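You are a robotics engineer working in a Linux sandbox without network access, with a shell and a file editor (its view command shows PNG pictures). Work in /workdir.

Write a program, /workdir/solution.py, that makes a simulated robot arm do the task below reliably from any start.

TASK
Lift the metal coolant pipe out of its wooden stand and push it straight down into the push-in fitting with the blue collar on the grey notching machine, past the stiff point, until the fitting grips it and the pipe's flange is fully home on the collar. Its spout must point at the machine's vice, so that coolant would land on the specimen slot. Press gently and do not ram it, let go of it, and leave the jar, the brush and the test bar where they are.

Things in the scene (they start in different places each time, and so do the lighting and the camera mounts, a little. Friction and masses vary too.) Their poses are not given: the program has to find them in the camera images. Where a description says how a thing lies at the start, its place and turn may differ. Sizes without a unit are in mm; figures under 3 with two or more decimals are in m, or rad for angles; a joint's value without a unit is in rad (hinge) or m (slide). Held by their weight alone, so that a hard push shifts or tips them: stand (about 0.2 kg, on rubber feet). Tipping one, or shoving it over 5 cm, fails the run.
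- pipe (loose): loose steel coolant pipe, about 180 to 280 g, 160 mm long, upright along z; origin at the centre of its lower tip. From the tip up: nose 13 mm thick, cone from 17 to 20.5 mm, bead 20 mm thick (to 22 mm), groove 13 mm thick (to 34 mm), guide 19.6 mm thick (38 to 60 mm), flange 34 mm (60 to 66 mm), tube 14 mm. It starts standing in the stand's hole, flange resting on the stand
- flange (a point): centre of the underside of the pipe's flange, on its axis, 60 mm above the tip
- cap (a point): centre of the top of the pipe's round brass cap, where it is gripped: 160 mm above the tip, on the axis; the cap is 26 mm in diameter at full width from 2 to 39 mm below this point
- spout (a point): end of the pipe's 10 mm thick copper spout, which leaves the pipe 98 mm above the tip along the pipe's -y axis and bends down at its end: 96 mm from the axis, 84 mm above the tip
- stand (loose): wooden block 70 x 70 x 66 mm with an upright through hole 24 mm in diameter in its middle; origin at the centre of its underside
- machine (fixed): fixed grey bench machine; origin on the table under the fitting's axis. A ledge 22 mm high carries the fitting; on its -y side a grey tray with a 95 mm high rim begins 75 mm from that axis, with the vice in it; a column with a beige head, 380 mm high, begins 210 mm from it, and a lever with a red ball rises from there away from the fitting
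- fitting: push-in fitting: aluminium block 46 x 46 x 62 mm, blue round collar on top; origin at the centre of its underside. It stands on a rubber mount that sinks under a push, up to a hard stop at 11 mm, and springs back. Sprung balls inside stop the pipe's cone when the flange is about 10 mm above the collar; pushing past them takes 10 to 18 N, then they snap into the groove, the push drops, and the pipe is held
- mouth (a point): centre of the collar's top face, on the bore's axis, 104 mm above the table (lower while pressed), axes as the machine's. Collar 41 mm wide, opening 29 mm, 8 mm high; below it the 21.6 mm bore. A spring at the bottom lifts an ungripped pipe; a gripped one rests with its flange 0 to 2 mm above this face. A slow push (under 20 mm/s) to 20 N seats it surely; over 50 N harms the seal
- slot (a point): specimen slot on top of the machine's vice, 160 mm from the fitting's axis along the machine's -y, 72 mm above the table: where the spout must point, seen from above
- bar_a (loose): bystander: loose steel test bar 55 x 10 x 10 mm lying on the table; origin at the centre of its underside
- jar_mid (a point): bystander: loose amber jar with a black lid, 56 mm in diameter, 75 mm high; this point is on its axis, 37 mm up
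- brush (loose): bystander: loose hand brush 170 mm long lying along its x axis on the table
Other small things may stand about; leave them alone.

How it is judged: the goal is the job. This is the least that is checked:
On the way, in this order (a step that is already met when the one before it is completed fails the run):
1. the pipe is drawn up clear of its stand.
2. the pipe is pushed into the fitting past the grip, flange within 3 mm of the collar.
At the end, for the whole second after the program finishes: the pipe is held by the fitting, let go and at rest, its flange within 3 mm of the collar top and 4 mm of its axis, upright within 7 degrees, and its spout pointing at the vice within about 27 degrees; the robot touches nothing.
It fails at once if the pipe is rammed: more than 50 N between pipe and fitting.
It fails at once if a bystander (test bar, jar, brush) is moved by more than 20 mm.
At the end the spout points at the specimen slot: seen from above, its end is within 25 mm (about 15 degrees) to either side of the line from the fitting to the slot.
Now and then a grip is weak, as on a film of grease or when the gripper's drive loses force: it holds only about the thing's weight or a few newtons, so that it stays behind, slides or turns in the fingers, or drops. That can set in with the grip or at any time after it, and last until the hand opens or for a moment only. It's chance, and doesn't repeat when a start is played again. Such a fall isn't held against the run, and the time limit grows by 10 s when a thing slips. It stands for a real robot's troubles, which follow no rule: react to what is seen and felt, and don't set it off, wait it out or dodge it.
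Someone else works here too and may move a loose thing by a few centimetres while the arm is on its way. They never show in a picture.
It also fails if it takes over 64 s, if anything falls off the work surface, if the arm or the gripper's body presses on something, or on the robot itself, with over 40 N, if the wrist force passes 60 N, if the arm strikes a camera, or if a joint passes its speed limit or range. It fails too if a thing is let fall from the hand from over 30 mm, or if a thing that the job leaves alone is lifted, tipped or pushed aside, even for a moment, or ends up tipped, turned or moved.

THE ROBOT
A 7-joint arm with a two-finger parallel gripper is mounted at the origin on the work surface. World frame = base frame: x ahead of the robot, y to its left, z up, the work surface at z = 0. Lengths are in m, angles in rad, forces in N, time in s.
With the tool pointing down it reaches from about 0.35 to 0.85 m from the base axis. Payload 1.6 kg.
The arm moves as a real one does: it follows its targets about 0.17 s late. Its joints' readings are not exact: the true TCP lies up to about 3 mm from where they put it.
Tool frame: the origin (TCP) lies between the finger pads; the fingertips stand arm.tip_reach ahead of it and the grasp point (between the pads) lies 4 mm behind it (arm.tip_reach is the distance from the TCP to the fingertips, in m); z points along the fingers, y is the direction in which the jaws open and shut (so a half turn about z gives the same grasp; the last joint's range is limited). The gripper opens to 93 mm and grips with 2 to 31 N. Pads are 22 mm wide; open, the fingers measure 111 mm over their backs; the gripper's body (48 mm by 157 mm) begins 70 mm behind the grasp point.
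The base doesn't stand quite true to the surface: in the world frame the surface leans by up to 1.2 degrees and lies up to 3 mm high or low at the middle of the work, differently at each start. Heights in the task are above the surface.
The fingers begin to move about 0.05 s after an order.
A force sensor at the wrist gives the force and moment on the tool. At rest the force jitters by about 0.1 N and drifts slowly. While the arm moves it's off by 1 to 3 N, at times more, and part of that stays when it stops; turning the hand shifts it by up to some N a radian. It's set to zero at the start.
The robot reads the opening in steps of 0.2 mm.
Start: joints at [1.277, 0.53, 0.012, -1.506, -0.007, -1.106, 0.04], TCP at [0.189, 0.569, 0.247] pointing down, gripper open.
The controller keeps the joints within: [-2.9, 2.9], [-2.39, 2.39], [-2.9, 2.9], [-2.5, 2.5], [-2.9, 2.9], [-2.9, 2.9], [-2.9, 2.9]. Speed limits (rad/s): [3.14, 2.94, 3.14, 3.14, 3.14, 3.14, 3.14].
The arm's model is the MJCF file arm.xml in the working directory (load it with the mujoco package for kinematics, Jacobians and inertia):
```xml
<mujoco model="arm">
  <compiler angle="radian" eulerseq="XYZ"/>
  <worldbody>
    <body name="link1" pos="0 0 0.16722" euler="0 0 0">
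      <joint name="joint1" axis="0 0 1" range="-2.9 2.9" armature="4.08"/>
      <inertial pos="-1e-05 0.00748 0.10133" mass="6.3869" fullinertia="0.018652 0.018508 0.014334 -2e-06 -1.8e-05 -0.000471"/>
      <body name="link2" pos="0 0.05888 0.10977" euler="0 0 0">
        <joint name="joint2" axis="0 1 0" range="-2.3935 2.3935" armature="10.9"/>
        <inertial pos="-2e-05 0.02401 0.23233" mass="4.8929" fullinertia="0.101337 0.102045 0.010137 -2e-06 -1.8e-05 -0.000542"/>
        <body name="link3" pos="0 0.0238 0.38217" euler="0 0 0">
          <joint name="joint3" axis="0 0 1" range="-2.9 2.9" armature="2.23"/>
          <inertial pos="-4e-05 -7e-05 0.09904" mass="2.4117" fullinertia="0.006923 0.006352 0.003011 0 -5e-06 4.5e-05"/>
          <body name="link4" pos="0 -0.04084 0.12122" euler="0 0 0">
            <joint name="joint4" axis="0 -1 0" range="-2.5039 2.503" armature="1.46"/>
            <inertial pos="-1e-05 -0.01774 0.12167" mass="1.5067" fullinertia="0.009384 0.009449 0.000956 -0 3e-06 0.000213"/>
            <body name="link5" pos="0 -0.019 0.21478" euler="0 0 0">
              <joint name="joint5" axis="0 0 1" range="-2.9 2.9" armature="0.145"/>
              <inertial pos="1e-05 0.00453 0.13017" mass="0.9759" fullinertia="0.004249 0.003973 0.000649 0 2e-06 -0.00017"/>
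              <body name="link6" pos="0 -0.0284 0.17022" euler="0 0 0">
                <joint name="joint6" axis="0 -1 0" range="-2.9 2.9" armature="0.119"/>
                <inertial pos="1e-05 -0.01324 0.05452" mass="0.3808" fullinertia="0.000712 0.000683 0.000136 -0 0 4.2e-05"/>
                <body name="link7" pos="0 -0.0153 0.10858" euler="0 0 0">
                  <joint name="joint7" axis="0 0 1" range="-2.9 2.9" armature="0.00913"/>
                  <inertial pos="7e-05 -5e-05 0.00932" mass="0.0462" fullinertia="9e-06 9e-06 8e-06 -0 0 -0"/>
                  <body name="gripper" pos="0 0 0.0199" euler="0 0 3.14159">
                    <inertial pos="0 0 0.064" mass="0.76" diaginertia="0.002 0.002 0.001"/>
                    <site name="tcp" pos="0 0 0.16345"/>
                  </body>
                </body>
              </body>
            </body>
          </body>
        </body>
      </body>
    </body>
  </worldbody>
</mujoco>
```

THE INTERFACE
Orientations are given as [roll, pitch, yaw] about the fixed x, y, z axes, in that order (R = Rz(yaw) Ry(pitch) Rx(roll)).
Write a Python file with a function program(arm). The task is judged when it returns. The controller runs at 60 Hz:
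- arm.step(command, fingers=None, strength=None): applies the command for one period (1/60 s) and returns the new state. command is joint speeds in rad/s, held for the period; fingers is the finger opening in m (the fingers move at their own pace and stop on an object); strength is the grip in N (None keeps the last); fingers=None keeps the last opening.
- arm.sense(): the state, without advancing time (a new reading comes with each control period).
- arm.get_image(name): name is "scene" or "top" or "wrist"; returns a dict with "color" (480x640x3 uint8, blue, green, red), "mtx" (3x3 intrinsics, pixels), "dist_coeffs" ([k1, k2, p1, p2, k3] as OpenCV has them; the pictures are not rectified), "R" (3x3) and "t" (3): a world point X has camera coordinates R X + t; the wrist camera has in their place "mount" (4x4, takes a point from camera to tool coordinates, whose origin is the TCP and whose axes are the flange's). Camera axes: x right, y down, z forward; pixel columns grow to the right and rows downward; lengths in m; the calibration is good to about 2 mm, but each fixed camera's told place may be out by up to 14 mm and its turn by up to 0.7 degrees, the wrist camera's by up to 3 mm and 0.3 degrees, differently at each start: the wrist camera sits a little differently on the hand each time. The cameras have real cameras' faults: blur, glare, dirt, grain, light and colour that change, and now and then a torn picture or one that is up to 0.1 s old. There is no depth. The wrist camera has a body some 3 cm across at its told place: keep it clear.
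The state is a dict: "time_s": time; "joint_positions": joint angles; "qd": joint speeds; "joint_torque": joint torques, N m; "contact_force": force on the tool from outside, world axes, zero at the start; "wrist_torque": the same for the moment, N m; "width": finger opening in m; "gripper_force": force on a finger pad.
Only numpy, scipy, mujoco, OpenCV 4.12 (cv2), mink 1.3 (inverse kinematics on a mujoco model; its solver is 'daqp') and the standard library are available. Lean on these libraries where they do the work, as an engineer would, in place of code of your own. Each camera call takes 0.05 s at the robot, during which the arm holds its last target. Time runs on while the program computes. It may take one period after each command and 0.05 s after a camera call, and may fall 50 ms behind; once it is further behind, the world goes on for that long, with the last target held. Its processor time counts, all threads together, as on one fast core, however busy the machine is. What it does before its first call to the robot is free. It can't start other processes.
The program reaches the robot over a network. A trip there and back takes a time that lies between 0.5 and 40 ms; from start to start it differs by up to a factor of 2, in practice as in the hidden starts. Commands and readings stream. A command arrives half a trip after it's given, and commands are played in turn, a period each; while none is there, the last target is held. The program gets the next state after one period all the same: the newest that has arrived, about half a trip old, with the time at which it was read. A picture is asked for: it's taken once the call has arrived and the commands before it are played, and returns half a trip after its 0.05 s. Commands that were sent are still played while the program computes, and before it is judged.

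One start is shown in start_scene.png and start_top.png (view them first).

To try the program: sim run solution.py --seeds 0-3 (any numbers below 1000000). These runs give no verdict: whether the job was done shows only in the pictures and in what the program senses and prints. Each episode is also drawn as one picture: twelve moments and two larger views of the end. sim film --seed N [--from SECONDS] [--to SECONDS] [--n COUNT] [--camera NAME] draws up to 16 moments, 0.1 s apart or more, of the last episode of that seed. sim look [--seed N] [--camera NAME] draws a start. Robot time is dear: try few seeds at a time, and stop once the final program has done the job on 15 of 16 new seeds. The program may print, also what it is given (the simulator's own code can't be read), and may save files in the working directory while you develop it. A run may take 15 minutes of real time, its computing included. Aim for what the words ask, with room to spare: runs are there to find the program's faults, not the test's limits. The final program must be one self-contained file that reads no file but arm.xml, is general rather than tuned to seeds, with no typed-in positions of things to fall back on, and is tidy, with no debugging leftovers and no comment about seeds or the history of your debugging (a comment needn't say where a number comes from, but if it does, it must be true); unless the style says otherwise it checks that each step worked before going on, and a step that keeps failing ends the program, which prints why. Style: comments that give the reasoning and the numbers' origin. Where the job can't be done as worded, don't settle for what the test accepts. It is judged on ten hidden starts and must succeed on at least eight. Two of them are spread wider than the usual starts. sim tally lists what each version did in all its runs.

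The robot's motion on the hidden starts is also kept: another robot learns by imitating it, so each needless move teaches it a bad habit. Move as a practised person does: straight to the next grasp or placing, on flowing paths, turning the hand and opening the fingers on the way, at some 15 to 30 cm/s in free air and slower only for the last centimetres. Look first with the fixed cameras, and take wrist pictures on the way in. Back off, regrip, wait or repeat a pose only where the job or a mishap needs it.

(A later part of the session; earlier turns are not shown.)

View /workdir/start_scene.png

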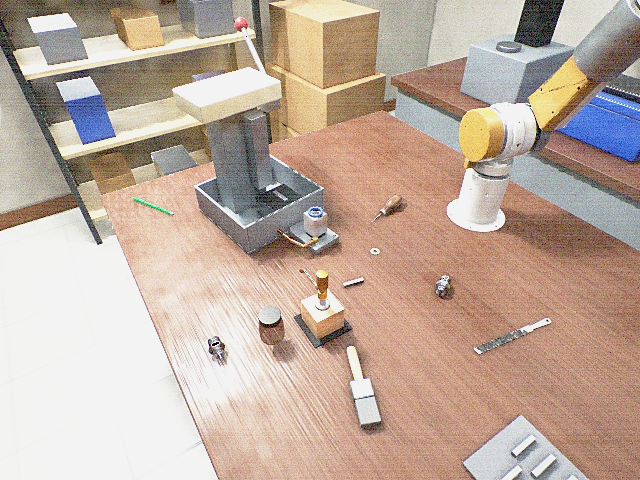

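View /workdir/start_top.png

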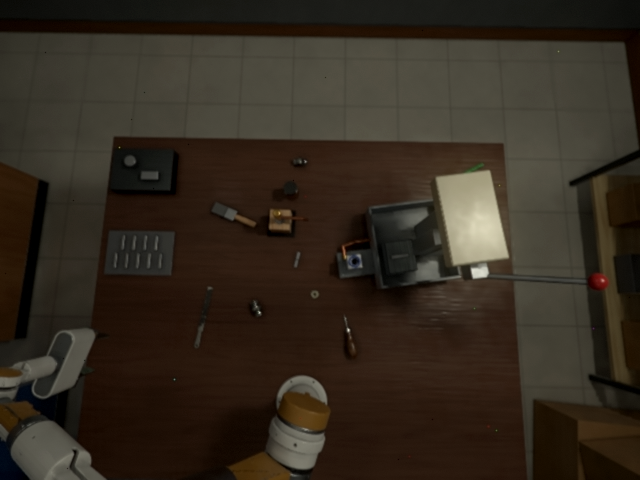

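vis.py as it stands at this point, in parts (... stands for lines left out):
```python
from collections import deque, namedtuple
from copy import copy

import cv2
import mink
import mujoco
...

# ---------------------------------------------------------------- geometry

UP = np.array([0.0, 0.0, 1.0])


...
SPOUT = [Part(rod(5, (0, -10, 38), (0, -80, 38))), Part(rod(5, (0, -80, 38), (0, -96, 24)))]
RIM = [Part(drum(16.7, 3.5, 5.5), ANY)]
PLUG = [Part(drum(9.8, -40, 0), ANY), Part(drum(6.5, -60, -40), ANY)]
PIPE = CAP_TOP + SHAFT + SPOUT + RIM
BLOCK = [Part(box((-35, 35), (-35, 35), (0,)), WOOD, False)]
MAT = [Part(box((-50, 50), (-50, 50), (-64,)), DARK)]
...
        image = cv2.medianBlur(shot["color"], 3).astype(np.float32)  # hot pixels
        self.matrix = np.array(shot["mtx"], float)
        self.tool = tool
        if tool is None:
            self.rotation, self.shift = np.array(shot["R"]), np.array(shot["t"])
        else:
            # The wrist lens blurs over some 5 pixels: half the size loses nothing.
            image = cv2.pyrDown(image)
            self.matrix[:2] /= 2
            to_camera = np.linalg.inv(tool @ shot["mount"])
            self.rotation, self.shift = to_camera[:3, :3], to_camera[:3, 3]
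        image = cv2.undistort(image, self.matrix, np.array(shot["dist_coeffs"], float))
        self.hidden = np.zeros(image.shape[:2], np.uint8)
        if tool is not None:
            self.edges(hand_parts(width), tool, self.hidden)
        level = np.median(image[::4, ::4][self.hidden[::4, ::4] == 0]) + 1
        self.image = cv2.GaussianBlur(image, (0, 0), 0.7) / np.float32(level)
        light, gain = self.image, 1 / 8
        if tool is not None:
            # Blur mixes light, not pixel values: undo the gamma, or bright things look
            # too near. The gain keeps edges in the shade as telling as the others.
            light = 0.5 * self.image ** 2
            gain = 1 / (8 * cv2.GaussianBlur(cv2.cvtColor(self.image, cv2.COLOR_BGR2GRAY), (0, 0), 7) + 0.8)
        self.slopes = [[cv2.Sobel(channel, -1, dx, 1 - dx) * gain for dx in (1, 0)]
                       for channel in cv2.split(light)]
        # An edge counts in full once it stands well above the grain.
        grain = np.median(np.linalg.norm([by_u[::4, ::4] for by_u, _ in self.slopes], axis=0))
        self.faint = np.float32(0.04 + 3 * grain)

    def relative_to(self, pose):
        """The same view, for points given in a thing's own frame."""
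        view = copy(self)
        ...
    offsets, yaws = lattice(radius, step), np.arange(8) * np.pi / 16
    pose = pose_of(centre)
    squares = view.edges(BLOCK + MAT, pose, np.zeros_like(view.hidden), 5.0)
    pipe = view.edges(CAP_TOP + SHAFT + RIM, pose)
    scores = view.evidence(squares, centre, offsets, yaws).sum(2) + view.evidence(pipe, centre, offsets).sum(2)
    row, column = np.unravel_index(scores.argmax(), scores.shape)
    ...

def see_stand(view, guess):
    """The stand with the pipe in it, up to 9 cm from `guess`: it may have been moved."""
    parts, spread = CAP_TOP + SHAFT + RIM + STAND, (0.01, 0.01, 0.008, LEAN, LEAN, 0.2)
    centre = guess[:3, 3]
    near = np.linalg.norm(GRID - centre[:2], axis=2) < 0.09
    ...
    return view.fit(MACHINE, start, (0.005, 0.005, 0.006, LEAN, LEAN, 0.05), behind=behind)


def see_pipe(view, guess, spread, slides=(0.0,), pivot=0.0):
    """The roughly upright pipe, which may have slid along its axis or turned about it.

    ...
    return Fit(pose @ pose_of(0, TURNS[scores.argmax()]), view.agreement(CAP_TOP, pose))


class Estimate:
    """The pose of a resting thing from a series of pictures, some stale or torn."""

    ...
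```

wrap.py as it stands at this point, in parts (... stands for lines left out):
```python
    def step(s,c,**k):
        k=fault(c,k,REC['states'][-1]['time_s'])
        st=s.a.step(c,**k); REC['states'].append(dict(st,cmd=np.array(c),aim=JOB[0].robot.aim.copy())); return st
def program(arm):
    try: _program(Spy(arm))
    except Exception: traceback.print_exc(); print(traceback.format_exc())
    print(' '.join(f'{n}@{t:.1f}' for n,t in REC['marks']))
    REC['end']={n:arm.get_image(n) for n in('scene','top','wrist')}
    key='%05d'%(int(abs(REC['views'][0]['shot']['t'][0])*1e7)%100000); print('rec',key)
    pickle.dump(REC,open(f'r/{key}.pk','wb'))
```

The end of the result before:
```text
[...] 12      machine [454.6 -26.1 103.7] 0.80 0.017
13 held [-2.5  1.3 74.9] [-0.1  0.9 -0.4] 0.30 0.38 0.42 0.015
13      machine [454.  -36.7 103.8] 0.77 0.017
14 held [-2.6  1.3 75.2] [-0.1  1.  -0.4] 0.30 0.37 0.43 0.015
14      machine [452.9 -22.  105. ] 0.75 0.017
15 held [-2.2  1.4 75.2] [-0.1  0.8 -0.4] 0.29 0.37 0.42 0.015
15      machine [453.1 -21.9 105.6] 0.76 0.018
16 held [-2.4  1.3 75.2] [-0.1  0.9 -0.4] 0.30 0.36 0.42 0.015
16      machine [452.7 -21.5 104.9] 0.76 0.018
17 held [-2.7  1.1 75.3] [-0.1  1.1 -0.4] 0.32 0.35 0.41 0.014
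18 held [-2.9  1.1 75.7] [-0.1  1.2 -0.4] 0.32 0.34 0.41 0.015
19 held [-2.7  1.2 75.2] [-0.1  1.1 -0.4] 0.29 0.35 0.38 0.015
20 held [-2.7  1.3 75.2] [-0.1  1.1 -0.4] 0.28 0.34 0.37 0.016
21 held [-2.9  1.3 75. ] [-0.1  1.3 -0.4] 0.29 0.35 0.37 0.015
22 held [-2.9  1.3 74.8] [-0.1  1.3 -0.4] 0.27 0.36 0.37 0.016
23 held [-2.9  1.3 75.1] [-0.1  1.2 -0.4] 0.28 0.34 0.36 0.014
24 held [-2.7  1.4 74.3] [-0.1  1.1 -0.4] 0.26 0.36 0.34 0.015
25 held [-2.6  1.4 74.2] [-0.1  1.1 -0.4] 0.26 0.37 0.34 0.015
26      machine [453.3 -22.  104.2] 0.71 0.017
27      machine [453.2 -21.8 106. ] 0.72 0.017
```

```bash
cd /workdir; cat > zz.py <<'E'
from an import *
A=[]
for k,ids,h0 in(('90921',(5,6,10,13,17),(-1.5,-1.3,75)),('28582',(4,6,12,15,18),(-2.5,0.8,75)),('42673',(4,6,10,13,20),(-2,1.4,75))):
    R=load(k); row=[]
    for i in ids:
        r=R['views'][i]; v=View(r['shot'],r['tool'],r['width']); F={f['kind']:f['pose'] for f in R['fits'] if f['view']==i}
        if 'stand' in F: p=see_pipe(v,pose_of(F['stand'][:3,3]+[0,0,.001],yaw_of(F['pipe'])),(0.0015,0.0015,0.0003,0.005,0.005,1e-3))
        else: p=see_pipe(v,v.tool@pose_of(np.array(h0)/1000)@POINT_DOWN,(0.0002,0.0003,0.01,0.002,0.03,1e-3),np.arange(-0.02,0.029,0.002),0.075)
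        z=5; im=cv2.resize(np.clip((v.image/np.percentile(v.image[100:190,150:230],99))**.8*255,0,255).astype(np.uint8),None,fx=z,fy=z,interpolation=cv2.INTER_CUBIC)
        e=v.edges(PIPE,p.pose,spacing=2.); ev=v.evidence(e,p.pose[:3,3],np.zeros((1,3)))[0,0]
        for u,w in zip(v.project(e.points),ev): cv2.circle(im,(int((u[0]+.5)*z),int((u[1]+.5)*z)),2,(0,255,0) if w>0.3 else (0,0,255),-1)
        row.append(im[100*z:195*z,148*z:222*z]); print(v.faint)
    A.append(np.hstack(row))
cv2.imwrite('z1.png',np.vstack(A))
E
python zz.py
```

View /workdir/z1.png

```text
0.07058128
0.0693295
0.06659393
0.06734677
0.066451
0.06410788
0.06516413
0.061245613
0.05891332
0.058469407
0.11694146
0.12819934
0.13647503
0.10290172
0.10626364
```

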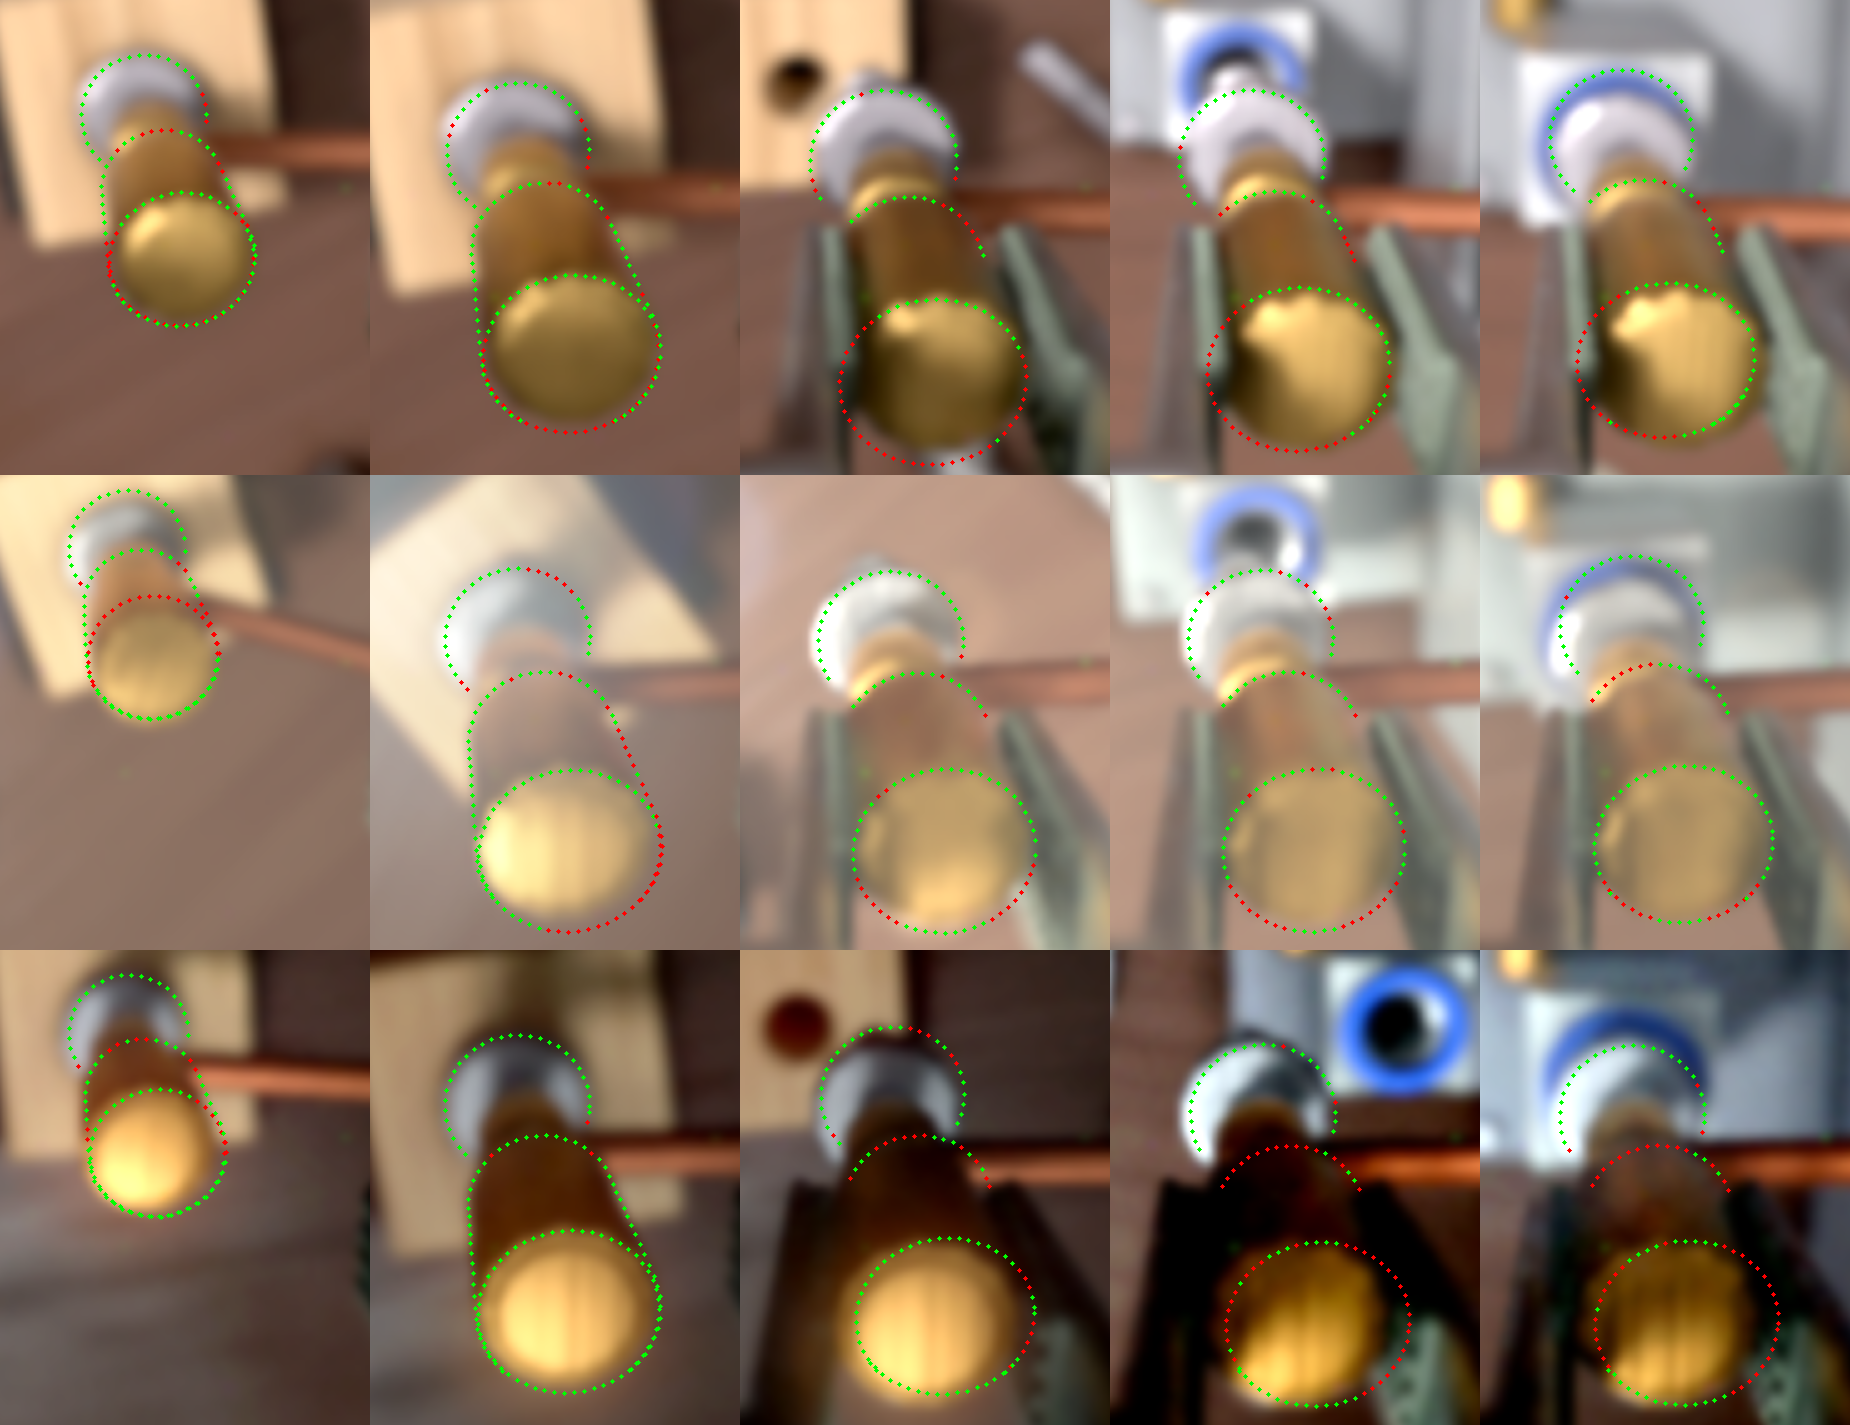

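```bash
cd /workdir; python - <<'E'
s=open('vis.py').read()
def rep(a,b,c=1):
    global s
    assert a in s,a
    s=s.replace(a,b)
a=s.index("        light, gain = self.image");b=s.index("    def relative_to")
s=s[:a]+'''        if tool is None:
            self.find_slopes(self.image, 1.0)
        else:
            # Blur mixes light, not pixel values: undo the gamma, or bright things look
            # too near. The gain keeps edges in the shade as telling as the others.
            shade = cv2.GaussianBlur(cv2.cvtColor(self.image, cv2.COLOR_BGR2GRAY), (0, 0), 7)
            self.find_slopes(0.5 * self.image ** 2, 1 / (shade + 0.1))

    def find_slopes(self, image, gain):
        self.slopes = [[cv2.Sobel(channel, -1, dx, 1 - dx, scale=1 / 8) * gain for dx in (1, 0)]
                       for channel in cv2.split(image)]
        # An edge counts in full once it stands well above the grain.
        grain = np.median(np.linalg.norm([by_u[::4, ::4] for by_u, _ in self.slopes], axis=0))
        self.faint = np.float32(0.04 + 3 * grain)

    @cached_property
    def by_hue(self):
        """The same view with brightness played down: highlights wander over the shiny pipe."""
        view, logs = copy(self), np.log(self.image + np.float32(HUE[0]))
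        view.find_slopes(cv2.transform(logs, np.eye(3) - HUE[1] / 3), HUE[2])
        return view

'''+s[b:]
rep("from copy import copy\n","from copy import copy\nfrom functools import cached_property\n")
rep("UP = np.array","HUE=[0.1,0.8,3.0]\nUP = np.array")
rep("PIPE = CAP_TOP + SHAFT + SPOUT + RIM","PIPE = CAP_TOP + SHAFT + RIM")
rep("CAP_TOP + SHAFT + RIM + STAND","PIPE + STAND"); rep("view.edges(CAP_TOP + SHAFT + RIM, pose)","view.edges(PIPE, pose)")
rep("BLOCK = [",'''LYING = [Part(drum(13, 61, 99), BRASS), Part(drum(10, 29, 47), BRASS), Part(drum(17, 0, 6), ANY),
         Part(rod(4.5, (0, -10, 38), (0, -80, 38)), COPPER), Part(drum(7, 6, 61), ANY)] + PLUG
BLOCK = [''')
a=s.index("def see_pipe");b=s.index("class Estimate")
s=s[:a]+'''def swung(angle, pivot):
    """A swing about the y axis through the point at height `pivot`."""
    swing = np.eye(4)
    swing[:3, :3] = Rotation.from_euler("y", angle).as_matrix()
    return pose_of(pivot * UP) @ swing @ pose_of(-pivot * UP)


def see_pipe(view, guess, spread, slides=(0.0,), swings=(0.0,), pivot=0.0):
    """The pipe's axis near `guess`, from which it may have swung and slid; its turn is left as is."""
    view, trials = view.by_hue, []
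    for swing in swings:
        pose = guess @ swung(swing, pivot)
        edges = view.edges(PIPE, pose, spacing=2.0)
        scores = view.evidence(edges, pose[:3, 3], np.outer(slides, pose[:3, 2])).sum(2)[0]
        # Most often it has not moved, so a move needs clearly better evidence.
        scores *= np.where((np.abs(slides) > 0.003) | (abs(swing) > 0.03), 0.87, 1) / max(len(edges.points), 20)
        trials.append((scores.max(), pose, slides[scores.argmax()]))
    _, pose, slide = max(trials, key=lambda trial: trial[0])
    return view.fit(PIPE, pose, spread, pose @ pose_of(slide * UP), pivot=pivot, reaches=(3, 2, 2))


def see_spout(view, pipe):
    """The pipe's pose turned about its axis to where the spout is."""
    scores = spout_scores(view, pipe)
    # The spout is faint in some light: keep near the known turn unless another is clearly better.
    scores = np.where(np.abs(TURNS) < 0.15, scores + 0.1, scores / 1.3)
    return pipe @ pose_of(0, TURNS[scores.argmax()] if scores.max() > 0.22 else 0)


CAP_MIDDLE = 0.08  # above the flange


def lying(cap, heading, side):
    """The pipe on the table: its tip lies along `heading` from the cap, its spout to one side."""
    pose = pose_of(cap, heading)
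    pose[:3, :3] = pose[:3, :3] @ np.array([[0, 0, -1], [0, side, 0], [side, 0, 0]])
    return pose @ pose_of(-CAP_MIDDLE * UP)


def see_lying(view, table, near, radius):
    """The fallen pipe, its cap within `radius` of `near`."""
    height, offsets, trials = table + 0.014, lattice(0.012, 0.004), []
    allowed = np.linalg.norm(GRID - near[:2], axis=2) < radius
    for spot in strongest(view.blobs((-1.0, 0.8, 0.2), height, 0.008, 0.03), 5 if radius > 0.05 else 1, allowed):
        for side in (-1, 1):
            cap = np.append(spot, height)
            edges = view.edges(LYING, lying(cap, 0, side), np.zeros_like(view.hidden), 4.0)
            scores = view.by_hue.evidence(edges, cap, offsets, TURNS).sum(2) / max(len(edges.points), 20)
            row, column = np.unravel_index(scores.argmax(), scores.shape)
            trials.append((scores.max(), lying(cap + offsets[column], TURNS[row], side)))
    start = max(trials, key=lambda trial: trial[0])[1]
    return view.by_hue.fit(LYING, start, (0.003, 0.005, 0.005, 0.05, 0.05, 0.15), pivot=CAP_MIDDLE)


'''+s[b:]
open('vis.py','w').write(s)

s=open('ctl.py').read()
s=s[:s.index("# --------------------------------------------------------------------- job")]
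rep('''def aim_of(tool):
    """A tool pose as x, y, z and roll, pitch, yaw away from pointing straight down."""
    return np.r_[tool[:3, 3], Rotation.from_matrix((tool @ POINT_DOWN)[:3, :3]).as_euler("xyz")]
''','''class Failure(Exception):
    """The job cannot go on."""


class Mishap(Exception):
    """A step went wrong, and the pipe has to be taken again."""


def aim_of(tool):
    """A tool pose as x, y, z and roll, pitch, yaw away from pointing straight down."""
    return np.r_[tool[:3, 3], Rotation.from_matrix((tool @ POINT_DOWN)[:3, :3]).as_euler("xyz")]


def within_range(yaw, position, limit):
    """The nearest hand yaw that turns the last joint by no more than `limit`."""
    bearing = np.arctan2(position[1], position[0])
    return bearing + np.clip(wrap(yaw - bearing), -limit, limit)
''')
rep("        self.fingers = None\n        self.owed = 0.0\n","""        self.fingers, self.strength = None, STRENGTH
        self.holding = False  # if so, closed fingers mean that the pipe is lost
        self.owed = self.looked = 0.0
""")
rep('''        self.time, self.width = state["time_s"], state["width"]''','''        self.time, self.width, self.grip = state["time_s"], state["width"], state["gripper_force"]''')
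rep('''    def force(self, readings=2):
        return np.mean([state["contact_force"] for state in list(self.history)[-readings:]], axis=0)

    def step(self, goal=None, climb=None):
        """One period towards the goal: level motion, height and turn each ramp up and brake."""
        if goal is not None:
            self.goal, self.climb = np.array(goal), climb or CLIMB
''','''    def wrench(self, readings=2):
        """Force and moment at the wrist, averaged over the last readings."""
        return np.mean([np.r_[state["contact_force"], state["wrist_torque"]]
                        for state in list(self.history)[-readings:]], axis=0)

    def halt(self):
        """Call the target back to where the arm is, so that it presses on no further."""
        self.aim[:3], self.speed = self.tool[:3, 3], np.zeros(6)
        self.goal = self.aim.copy()

    def step(self, goal=None, climb=CLIMB, bear=BUMP):
        """One period towards the goal: level motion, height and turn each ramp up and brake."""
        if goal is not None:
            self.goal, self.climb, self.bear = np.array(goal), climb, bear
''')
rep("        self.goal, self.climb = self.aim.copy(), CLIMB\n","        self.goal, self.climb, self.bear = self.aim.copy(), CLIMB, BUMP\n")
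rep("strength=STRENGTH))\n",'''strength=self.strength))
        if self.holding and self.width < 0.02:
            raise Mishap("the pipe slipped out of the fingers")
        if np.linalg.norm(self.wrench()[:3]) > self.bear:
            self.halt()
            raise Mishap("the hand ran into something")
''')
rep("def move(self, goal, climb=None, within=0.003):\n        end = self.time + 5","def move(self, goal, climb=CLIMB, bear=BUMP, within=0.003):\n        end = self.time + 8")
rep("self.step(goal, climb)","self.step(goal, climb, bear)")
rep("    def look(self):",'''    def level_speed(self):
        old = self.history[max(len(self.history) - 6, 0)]
        way = self.tool[:2, 3] - self.tool_at(old["joint_positions"])[:2, 3]
        return np.linalg.norm(way) / max(self.time - old["time_s"], PERIOD)

    def look(self):''')
rep("STRENGTH = 31.0","BUMP = 15.0  # N: more than the pipe's weight and the sensor's error on the move\nSTRENGTH = 31.0")
s+='''# --------------------------------------------------------------------- job

GRIP = 0.075     # TCP above the flange: the fingertips reach 33 mm down the 39 mm cap
OPENING = 0.064  # 19 mm to spare on each side of the cap
SEEN_PIPE = 0.3


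class Grip:
    """How the pipe sits in the hand, from the last three pictures of it."""

    def __init__(self, held):
        axis = held[:3, 2]
        self.frame = held.copy()  # the pipe, turned back so that its y is the jaws' axis
        self.frame[:3, :3] = POINT_DOWN[:3, :3] @ Rotation.from_euler("y", np.arctan2(axis[0], -axis[2])).as_matrix()
        self.held, self.slide = held, 0.0
        self.sightings = deque([np.r_[np.zeros(5), yaw_of(np.linalg.inv(self.frame) @ held)]], maxlen=3)
        self.in_doubt = False

    def update(self, view):
        # The pads fix where the cap is across the hand; it can slide, swing and turn.
        fit = see_pipe(view, view.tool @ self.frame, (0.0005, 0.0015, 0.01, 0.003, 0.03, 0.001),
                       np.arange(-0.024, 0.031, 0.002), np.arange(-3, 4) * 0.05, GRIP)
        if fit.support < SEEN_PIPE:
            return
        pose = see_spout(view, fit.pose @ pose_of(0, np.median(self.sightings, axis=0)[5]))
        change = np.linalg.inv(view.tool @ self.frame) @ pose
        self.sightings.append(np.r_[change[:3, 3], Rotation.from_matrix(change[:3, :3]).as_euler("XYZ")])
        agreed = np.median(self.sightings, axis=0)
        self.in_doubt = abs(self.sightings[-1][2] - agreed[2]) > 0.003
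        change = pose_of(agreed[:3])
        change[:3, :3] = Rotation.from_euler("XYZ", agreed[3:]).as_matrix()
        self.held, self.slide = self.frame @ change, -agreed[2]


class Job:
    def __init__(self, arm):
        self.robot = Robot(arm)
        self.place = "stand"  # where the pipe is: "stand", "fitting", or "loose" anywhere else
        self.survey()

    def survey(self):
        """Find the stand, the spout and the machine to a centimetre or two with the fixed cameras."""
        views = [View(self.robot.arm.get_image(name)) for name in ("scene", "top")]
        stands = survey(views, YELLOWNESS, STAND_TOP, (0.016, 0.04),
                        lambda view, spot: match_stand(view, spot, 0.032, 0.004))
        machines = survey(views, BLUENESS, MOUTH, (0.009, 0.025),
                          lambda view, spot: match_machine(view, spot, 0.03, 0.002))
        middle = lambda matches: np.mean([pose[:3, 3] for _, pose in matches], axis=0)
        spout = sum(spout_scores(view, pose_of(pose[:3, 3])) for view, (_, pose) in zip(views, stands))
        self.pipe = Estimate(pose_of(middle(stands), TURNS[spout.argmax()]))
        self.machine = Estimate(pose_of(middle(machines), yaw_of(max(machines, key=lambda m: m[0])[1])))
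        self.table = 0.0

    # What the wrist camera tells.

    def picture_due(self, in_doubt=False):
        return self.robot.time > self.robot.looked + (0.05 if in_doubt else 0.22)

    def sight_machine(self, view, pipe):
        fit = see_machine(view, self.machine.pose, 0.012 if self.machine.sure else 0.03,
                          [(PIPE + SPOUT + PLUG, pipe)])
        if fit.support > SEEN:
            self.machine.add(fit.pose, self.robot.level_speed())

    def sight_standing_pipe(self, view):
        turn = yaw_of(self.pipe.pose)
        if self.place == "fitting":
            self.sight_machine(view, self.pipe.pose)
            # It has 1 mm of play in the bore, and stands 0 to 10 mm proud.
            fit = see_pipe(view, pose_of(self.machine.pose[:3, 3] + 0.005 * UP, turn),
                           (0.001, 0.001, 0.005, LEAN, LEAN, 0.001), np.arange(-0.006, 0.009, 0.002))
        else:
            stand = see_stand(view, self.pipe.pose)
            if stand.support < SEEN:
                return
            self.table = stand.pose[2, 3] - STAND_TOP
            # It has 2 mm of play in the hole.
            fit = see_pipe(view, pose_of(stand.pose[:3, 3], turn), (0.001, 0.001, 0.0003, 0.005, 0.005, 0.001))
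        if fit.support > SEEN_PIPE:
            self.pipe.add(see_spout(view, fit.pose), self.robot.level_speed())

    def confirm_pipe(self):
        """With the hand above it: is the pipe standing where it is thought to be?"""
        self.pipe = Estimate(self.pipe.pose)
        for _ in range(5):
            self.sight_standing_pipe(self.robot.look())
            if self.pipe.sure:
                return True
            self.robot.wait(0.05)
        return False

    def tip(self, aim=None):
        tool = self.robot.tool if aim is None else tool_of(aim)
        return place(tool @ self.grip.held, -FLANGE * UP)

    def grip_is_weak(self):
        return abs(self.grip.slide) > 0.006 or self.robot.grip < STRENGTH / 3

    # The steps of the job.

    def close_on_cap(self, strength):
        robot, end = self.robot, self.robot.time + 0.7
        robot.fingers, robot.strength = 0.0, strength
        while robot.time < end and (robot.grip < 0.8 * strength or robot.width > 0.028):
            robot.step()
        if not 0.023 < robot.width < 0.028:
            raise Mishap("the fingers did not close on the cap")
        robot.holding = True

    def grasp(self):
        """Come down on the cap, with the jaws' axis along the spout so that the pipe hangs straight."""
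        robot, end = self.robot, self.robot.time + 7
        while True:
            flange = self.pipe.pose[:3, 3]
            grip = np.r_[flange + GRIP * UP, 0, 0, within_range(yaw_of(self.pipe.pose), flange, 2.3)]
            off = np.linalg.norm((grip - robot.aim)[:2]) + 0.03 * np.linalg.norm((grip - robot.aim)[3:])
            if self.pipe.sure and robot.miss(grip) < 0.006 and off < 0.001:
                break
            if robot.time > end:
                raise Mishap("the pipe is not to be seen where it should stand")
            # A funnel: the fingertips pass the cap's top, 33 mm up, only when it is between them.
            goal = grip.copy()
            goal[2] += max(np.interp(off, (0.008, 0.018, 0.09), (0, 0.042, 0.09)), 0 if self.pipe.sure else 0.045)
            if off > 0.022 and robot.aim[2] < grip[2] + 0.038:
                goal[:2] = robot.aim[:2]
            robot.fingers = OPENING
            robot.step(goal, 0.12)
            if self.picture_due(self.pipe.in_doubt()) and np.linalg.norm(robot.tool[:2, 3] - flange[:2]) < 0.14:
                self.sight_standing_pipe(robot.look())
        self.close_on_cap(STRENGTH)
        self.grip = Grip(np.linalg.inv(robot.tool) @ self.pipe.pose)

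    def lift(self):
        """Draw the pipe straight up until its tip is clear of the stand."""
        robot, goal = self.robot, self.robot.aim.copy()
        top = self.pipe.pose[2, 3]
        goal[2] += self.machine.pose[2, 3] + 0.025 - self.tip(goal)[2]
        while self.tip(robot.aim)[2] < top + 0.02 or self.grip.in_doubt:
            robot.step(goal)
            if self.picture_due(self.grip.in_doubt):
                self.grip.update(robot.look())
            if self.grip_is_weak():
                # Better put back and taken afresh than lost on the way.
                while self.tip(robot.aim)[2] > top - FLANGE + 0.004:
                    goal[2] = robot.aim[2] + top - FLANGE + 0.003 - self.tip(robot.aim)[2]
                    robot.step(goal, 0.08, bear=6)
                    if self.picture_due(self.grip.in_doubt):
                        self.grip.update(robot.look())
                robot.move(robot.aim.copy(), bear=6)
                raise Mishap("the grip is weak")

    def carry(self):
        """Bring the tip to the fitting's mouth, with the spout towards the vice."""
        robot, end = self.robot, self.robot.time + 8
        self.place = "loose"
        while True:
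            mouth = self.machine.pose[:3, 3]
            goal = aim_of(pose_of(0, yaw_of(self.machine.pose)) @ np.linalg.inv(self.grip.held))
            if np.linalg.norm(goal[3:5]) < 0.05:  # no more than the table's lean and the fit's error
                goal[3:5] = 0
            goal[5] = within_range(goal[5], mouth, 1.7)
            goal[:3] += mouth - self.tip(goal)
            off = np.linalg.norm((goal - robot.aim)[:2]) + 0.03 * np.linalg.norm((goal - robot.aim)[3:])
            sure = self.machine.sure and not self.grip.in_doubt
            if sure and off < 0.001 and self.tip()[2] < mouth[2] + 0.006:
                return
            if robot.time > end:
                raise Failure("the fitting is not to be seen with the wrist camera")
            # The nose has 4 mm to spare in the bore; until centred it stays above the collar.
            goal[2] += np.interp(off, (0.003, 0.005, 0.04), (-0.02, 0.008, 0.025)) if sure else 0.015
            robot.step(goal, 0.045 if goal[2] < robot.aim[2] else CLIMB)
            if self.picture_due(self.grip.in_doubt or self.machine.in_doubt()):
                view = robot.look()
                self.grip.update(view)
                if np.linalg.norm(self.tip() - mouth) < 0.15:
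                    self.sight_machine(view, view.tool @ self.grip.held)

    def push(self):
        """Push the pipe home by feel; tell whether it went in or was blocked at the mouth."""
        robot = self.robot
        mouth, goal = self.machine.pose[:3, 3], robot.goal.copy()
        rest, end = robot.wrench(10), robot.time + 10
        slid = self.grip.slide
        while True:
            load = robot.wrench() - rest
            depth, force = mouth[2] - self.tip()[2], load[2]
            self.place = "fitting" if depth > 0.02 else "loose"
            if force > 14 and depth < 0.048:  # the balls would have let it sink to 61 mm by now
                robot.halt()
                return False
            if force > 21:
                break
            if depth > 0.086 or robot.time > end:
                raise Mishap("the push does not build up")
            # Give way sideways, so that the bore centres the pipe. The moment about the
            # wrist, 0.28 m above the contact, shows that force far better than the force reading.
            side = np.array([-load[4], load[3]]) / 0.28
            size = np.linalg.norm(side) + 1e-9
            goal[:2] += PERIOD * side / size * np.clip(0.002 * (size - 0.4), 0, 0.005)
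            goal[2] = robot.aim[2] - 0.02
            free = mouth[2] - self.tip(robot.aim)[2] < 0.044 and force < 5
            # The arm gives 1 mm to 5 N and lags, so the push slows as it nears its end.
            robot.step(goal, 0.045 if free else np.clip(0.001 * (26 - force), 0.005, 0.017), bear=40)
            if depth > 0.045 and self.picture_due(self.grip.in_doubt):
                self.grip.update(robot.look())
            if depth > 0.045 and (slid - self.grip.slide > 0.007 or robot.grip < STRENGTH / 3):
                raise Mishap("the fingers slide on the cap")
        goal[2] = robot.aim[2]
        robot.step(goal, bear=40)
        self.grip.update(robot.look())
        robot.wait(0.1)
        # Home on the sunk mount is 60 + 11 mm deep; held up by the balls it would be 10 mm less.
        depth = mouth[2] - self.tip()[2]
        print(f"Pushed with {robot.wrench()[2] - rest[2]:.0f} N to a depth of {1000 * depth:.0f} mm.")
        if depth < 0.064:
            raise Mishap("the pipe did not pass the balls")
        return True

    def insert(self):
        robot = self.robot
        if self.place == "fitting":
            goal = robot.aim.copy()
            turn = yaw_of(self.machine.pose) - yaw_of(robot.tool @ self.grip.held)
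            goal[5] = within_range(goal[5] + turn, goal, 2.3)
            robot.move(goal)
            self.push()
            return
        for _ in range(3):
            self.carry()
            if self.push():
                return
            print("Blocked at the mouth: backing off for another look.")
            goal = robot.aim.copy()
            goal[2] += self.machine.pose[2, 3] + 0.02 - self.tip(goal)[2]
            robot.move(goal, bear=40)
            self.machine = Estimate(self.machine.pose)
        raise Failure("the pipe does not go into the fitting")

    def let_go(self):
        """Ease any push, open, and rise clear of the cap."""
        robot = self.robot
        held, robot.holding = robot.holding and robot.width > 0.02, False
        goal = np.r_[robot.tool[:3, 3], robot.aim[3:]]
        if self.place == "fitting":
            turn = yaw_of(robot.tool @ self.grip.held if held else self.pipe.pose)
            self.pipe = Estimate(pose_of(self.machine.pose[:3, 3], turn))
            if held:  # the mount, about 1.2 N/mm, is let up rather than left to spring
                goal[2] += np.clip(robot.wrench()[2] / 1200, 0, 0.01)
                robot.move(goal, 0.06, bear=45)
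        robot.fingers, end = OPENING, robot.time + 0.6
        while robot.width < 0.036 and robot.time < end:
            robot.step(goal, bear=45)
        goal[2] = max(goal[2], self.pipe.pose[2, 3] + GRIP + 0.055)
        robot.move(goal, bear=45, within=0.012)

    def check_result(self):
        if not self.confirm_pipe():
            raise Mishap("the pipe is not to be seen in the fitting")
        turn = wrap(yaw_of(self.pipe.pose) - yaw_of(self.machine.pose))
        print(f"The spout points {np.degrees(abs(turn)):.0f} degrees off the slot.")
        if abs(turn) > 0.15:  # of the 0.26 allowed
            raise Mishap("the spout has to be turned")

    # After a mishap.

    def find_pipe(self):
        """Look for the pipe in the hole under the hand, if there is one."""
        robot = self.robot
        if np.linalg.norm(robot.tool[:2, 3] - self.machine.pose[:2, 3]) < 0.04:
            self.place, self.pipe = "fitting", Estimate(pose_of(self.machine.pose[:3, 3], yaw_of(self.pipe.pose)))
        elif np.linalg.norm(robot.tool[:2, 3] - self.pipe.pose[:2, 3]) < 0.08:
            self.place = "stand"
        if self.place != "loose" and not self.confirm_pipe():
            self.place = "loose"

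    def sight_lying_pipe(self, near, radius):
        """Where the fallen pipe's cap is, and the heading from it to the tip; None if not seen."""
        fit = see_lying(self.robot.look(), self.table, near, radius)
        if fit.support < SEEN:
            return None
        self.fallen = fit.pose
        return pose_of(place(fit.pose, CAP_MIDDLE * UP), np.arctan2(-fit.pose[1, 2], -fit.pose[0, 2]))

    def pick_up(self):
        """Take the fallen pipe lightly by its cap, the camera on the side of its tip."""
        robot, lost_at = self.robot, self.robot.tool[:3, 3]
        for back in (0.0, 0.08, 0.16):  # the hand itself hides the table behind it
            robot.move(np.r_[lost_at[:2] - back * robot.tool[:2, 0], 0.27 + back / 2, 0, 0, robot.aim[5]], within=0.01)
            sighting = self.sight_lying_pipe(lost_at, 0.3)
            if sighting is not None:
                break
        else:
            raise Failure("the fallen pipe is not to be seen")
        cap, end = Estimate(sighting), robot.time + 9
        robot.fingers = 0.05
        while True:
            grip = np.r_[cap.pose[:3, 3], 0, 0, within_range(yaw_of(cap.pose), cap.pose[:3, 3], 2.8)]
            grip[2] = max(grip[2], self.table + 0.013)
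            off = np.linalg.norm((grip - robot.aim)[:2]) + 0.03 * abs(grip[5] - robot.aim[5])
            if cap.sure and robot.miss(grip) < 0.003:
                break
            if robot.time > end:
                raise Failure("the fallen pipe cannot be made out from above")
            goal = grip.copy()
            goal[2] += max(np.interp(off, (0.004, 0.008, 0.02, 0.06), (0, 0.04, 0.11, 0.15)), 0 if cap.sure else 0.08)
            robot.step(goal, 0.12 if robot.aim[2] > 0.11 else 0.05)
            if self.picture_due() and off < 0.01 and robot.tool[2, 3] > grip[2] + 0.03:
                sighting = self.sight_lying_pipe(grip, 0.03)
                if sighting is not None:
                    cap.add(sighting, robot.level_speed())
        self.close_on_cap(LIGHT_GRIP)

    def stand_up(self):
        """Raise the pipe about its tip, the cap pivoting between the pads, then grip it firmly."""
        robot, start = self.robot, self.robot.aim.copy()
        ahead, length = robot.tool[:3, 0], FLANGE + CAP_MIDDLE
        goal = start.copy()
        for angle in np.linspace(0, np.pi / 2, 120):
            # The arc closes in a little at its end, to keep the tip pressed on the table.
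            radius = length - 0.008 * np.clip(2 * angle - 1.8, 0, 1)
            goal[:3] = start[:3] + (length - radius * np.cos(angle)) * ahead
            goal[2] = start[2] + (radius - start[2] + self.table) * np.sin(angle)
            robot.step(goal, bear=25)
        robot.move(goal, bear=25)
        robot.strength = STRENGTH
        robot.wait(0.1)
        goal[2] = self.table + MOUTH + 0.025 + length
        robot.move(goal, bear=25, within=0.01)
        view = robot.look()
        fit = see_pipe(view, view.tool @ pose_of(GRIP * UP) @ POINT_DOWN, (0.004, 0.002, 0.005, 0.003, 0.05, 0.001),
                       np.arange(-0.014, 0.011, 0.002), np.arange(-20, 4) * 0.04, GRIP)
        if fit.support < SEEN_PIPE:
            raise Failure("the pipe is not to be seen in the hand")
        turn = TURNS[spout_scores(view, fit.pose).argmax()]
        self.grip = Grip(np.linalg.inv(view.tool) @ fit.pose @ pose_of(0, turn))

    def attempt(self):
        try:
            if self.place == "loose":
                self.pick_up()
                self.stand_up()
            else:
                self.grasp()
                if self.place == "stand":
                    self.lift()
            self.insert()
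        except Mishap:
            self.let_go()
            self.find_pipe()
            raise
        self.let_go()
        self.check_result()


LIGHT_GRIP = 6.0


def program(arm):
    try:
        job = Job(arm)
        for _ in range(5):
            try:
                job.attempt()
                print("Done: the pipe is seated and its spout points at the vice.")
                return
            except Mishap as mishap:
                print(f"Mishap: {mishap}; the pipe's place is now: {job.place}.")
        raise Failure("too many mishaps")
    except Failure as failure:
        print(f"Stopped: {failure}.")
'''
open('ctl.py','w').write(s)
s=open('wrap.py').read()
s=s[:s.index("def program(arm):")]+'''def program(arm):
    try: _program(Spy(arm)); REC['end']={n:arm.get_image(n) for n in('scene','top','wrist')}
    except Exception: print(traceback.format_exc())
    finally:
        print(' '.join(f'{n}@{t:.1f}' for n,t in REC['marks']))
        key='%05d'%(int(abs(REC['views'][0]['shot']['t'][0])*1e7)%100000)+TAG; print('rec',key)
        pickle.dump(REC,open(f'r/{key}.pk','wb'))
TAG=''
'''
open('wrap.py','w').write(s)
E
sh mk.sh; cat > t4.py <<'E'
from an import *
import solution,time
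def replay(k,verbose=False):
    R=load(k); V=R['views']; g=None; H=[];P=[];sup=[]; tp=[t for n,t in R['marks'] if n=='push'][0]; off=[]; Z=[]
    for f in R['fits']:
        r=V[f['view']]
        if f['kind']=='machine' or (f['kind']=='pipe' and r['width']>0.028): continue
        v=View(r['shot'],r['tool'],r['width'])
        if f['kind']=='stand':
            if g is not None: break
            pf=[x for x in R['fits'] if x['view']==f['view'] and x['kind']=='pipe']
            if not pf: continue
            p=see_pipe(v,pose_of(f['pose'][:3,3],yaw_of(pf[0]['pose'])),(0.001,0.001,0.0003,0.005,0.005,1e-3)); P.append(p.pose[:3,3]); last=see_spout(v,p.pose); sup.append(p.support); off.append((p.pose-f['pose'])[:2,3]*1000)
            if verbose: print(f['view'],'stand',f['pose'][:3,3]*1000,p.pose[:3,3]*1000,eul(last),'%.2f'%p.support)
        else:
            if g is None: last[:3,3]=np.median(P[-3:],axis=0); g=Grip(np.linalg.inv(v.tool)@pose_of(last[:3,3],yaw_of(last)))
            p=see_pipe(v,v.tool@g.frame,(0.0005,0.0015,0.01,0.003,0.03,0.001),np.arange(-0.024,0.031,0.002),np.arange(-3,4)*0.05,GRIP)
            h=np.linalg.inv(v.tool)@p.pose; sup.append(p.support); Z.append((h[2,3]-g.frame[2,3])*1000)
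            if r['t']<tp: H.append(place(h,-FLANGE*UP)*1000)
            if verbose: print(f['view'],'held',h[:3,3]*1000,eul(POINT_DOWN@h),'%.2f'%p.support)
    return f"{k} off {np.mean(off[-3:],0)} sd {np.std(off[-3:],0)} | frame {g.frame[:2,3]*1000} tip {np.median(H[-3:],0)} sd {np.std(H,0)} slide {min(Z):.1f} {max(Z):.1f} sup {min(sup):.2f} {np.median(sup):.2f}"
if __name__=='__main__':
  for hue in ([0.1,0.0,1.5],[0.1,0.6,2.5],[0.1,0.8,3],[0.1,0.92,4],[0.3,0.8,3.5]):
    solution.HUE[:]=hue; print(hue)
    for k in sys.argv[1:]: print(replay(k))
E
OMP_NUM_THREADS=1 python t4.py 90921 28582 42673
```

```text
[0.1, 0.0, 1.5]
90921 off [-0.6 -0.1] sd [0.2 0.1] | frame [-0.1 -0.1] tip [ -0.7  -0.9 136.4] sd [1.7 0.2 0.4] slide 0.1 1.6 sup 0.36 0.47
28582 off [-0.3 -1. ] sd [0.7 0.5] | frame [-0.9  0.5] tip [ -3.8  -0.2 133.5] sd [3.4 0.6 1.8] slide -3.7 2.3 sup 0.31 0.49
42673 off [ 0.5 -0. ] sd [0.3 0. ] | frame [-1.3  0.8] tip [ -2.7  -1.  134.5] sd [2.  0.6 2.7] slide -2.2 6.9 sup 0.35 0.52
[0.1, 0.6, 2.5]
90921 off [-0.6 -0.3] sd [0.1 0.1] | frame [-0.   0.1] tip [ -0.7  -0.5 136.2] sd [0.7 0.2 0.2] slide 0.2 1.1 sup 0.48 0.55
28582 off [-0.2 -0.8] sd [0.6 0.4] | frame [-1.   0.2] tip [ -4.8  -0.2 137.1] sd [3.1 0.6 0.4] slide 0.6 2.7 sup 0.36 0.53
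42673 off [0.5 0.1] sd [0.1 0.1] | frame [-1.2  0.7] tip [ -2.3  -1.  135.7] sd [1.9 0.6 4.2] slide -1.4 13.7 sup 0.28 0.62
[0.1, 0.8, 3]
90921 off [-0.5 -0.3] sd [0.1 0.1] | frame [0.  0.1] tip [ -0.8  -0.6 135.9] sd [0.9 0.1 0.2] slide -0.1 0.9 sup 0.46 0.54
28582 off [-0.1 -0.6] sd [0.5 0.4] | frame [-1.1  0.1] tip [ -4.   -0.2 137.5] sd [1.3 0.2 0.3] slide 1.1 3.1 sup 0.43 0.55
42673 off [0.6 0.2] sd [0.1 0. ] | frame [-1.1  0.6] tip [ -1.9  -1.  136.5] sd [2.3 0.5 3.9] slide -1.0 13.4 sup 0.29 0.64
[0.1, 0.92, 4]
90921 off [-0.5 -0.3] sd [0.1 0.1] | frame [0.  0.1] tip [ -1.   -0.6 135.8] sd [0.9 0.2 0.3] slide -0.2 0.8 sup 0.46 0.55
28582 off [-0.1 -0.5] sd [0.4 0.4] | frame [-1.2  0.1] tip [ -3.4  -0.3 137.7] sd [1.1 0.2 0.3] slide 1.2 3.2 sup 0.44 0.55
42673 off [0.6 0.2] sd [0.1 0. ] | frame [-1.1  0.6] tip [ -0.8  -1.3 137.1] sd [2.5 0.6 3.8] slide -1.0 17.7 sup 0.29 0.61
[0.3, 0.8, 3.5]
90921 off [-0.5 -0.2] sd [0.  0.1] | frame [-0.1  0.1] tip [ -0.8  -0.6 136.1] sd [0.8 0.1 0.2] slide 0.1 1.1 sup 0.47 0.57
28582 off [-0.1 -0.6] sd [0.5 0.4] | frame [-1.1  0.1] tip [ -4.   -0.3 137.3] sd [1.3 0.1 0.3] slide 1.0 2.9 sup 0.40 0.54
42673 off [0.6 0.2] sd [0.1 0. ] | frame [-1.2  0.6] tip [ -1.8  -0.9 135.1] sd [1.5 0.3 1.3] slide -1.3 2.4 sup 0.36 0.62
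```

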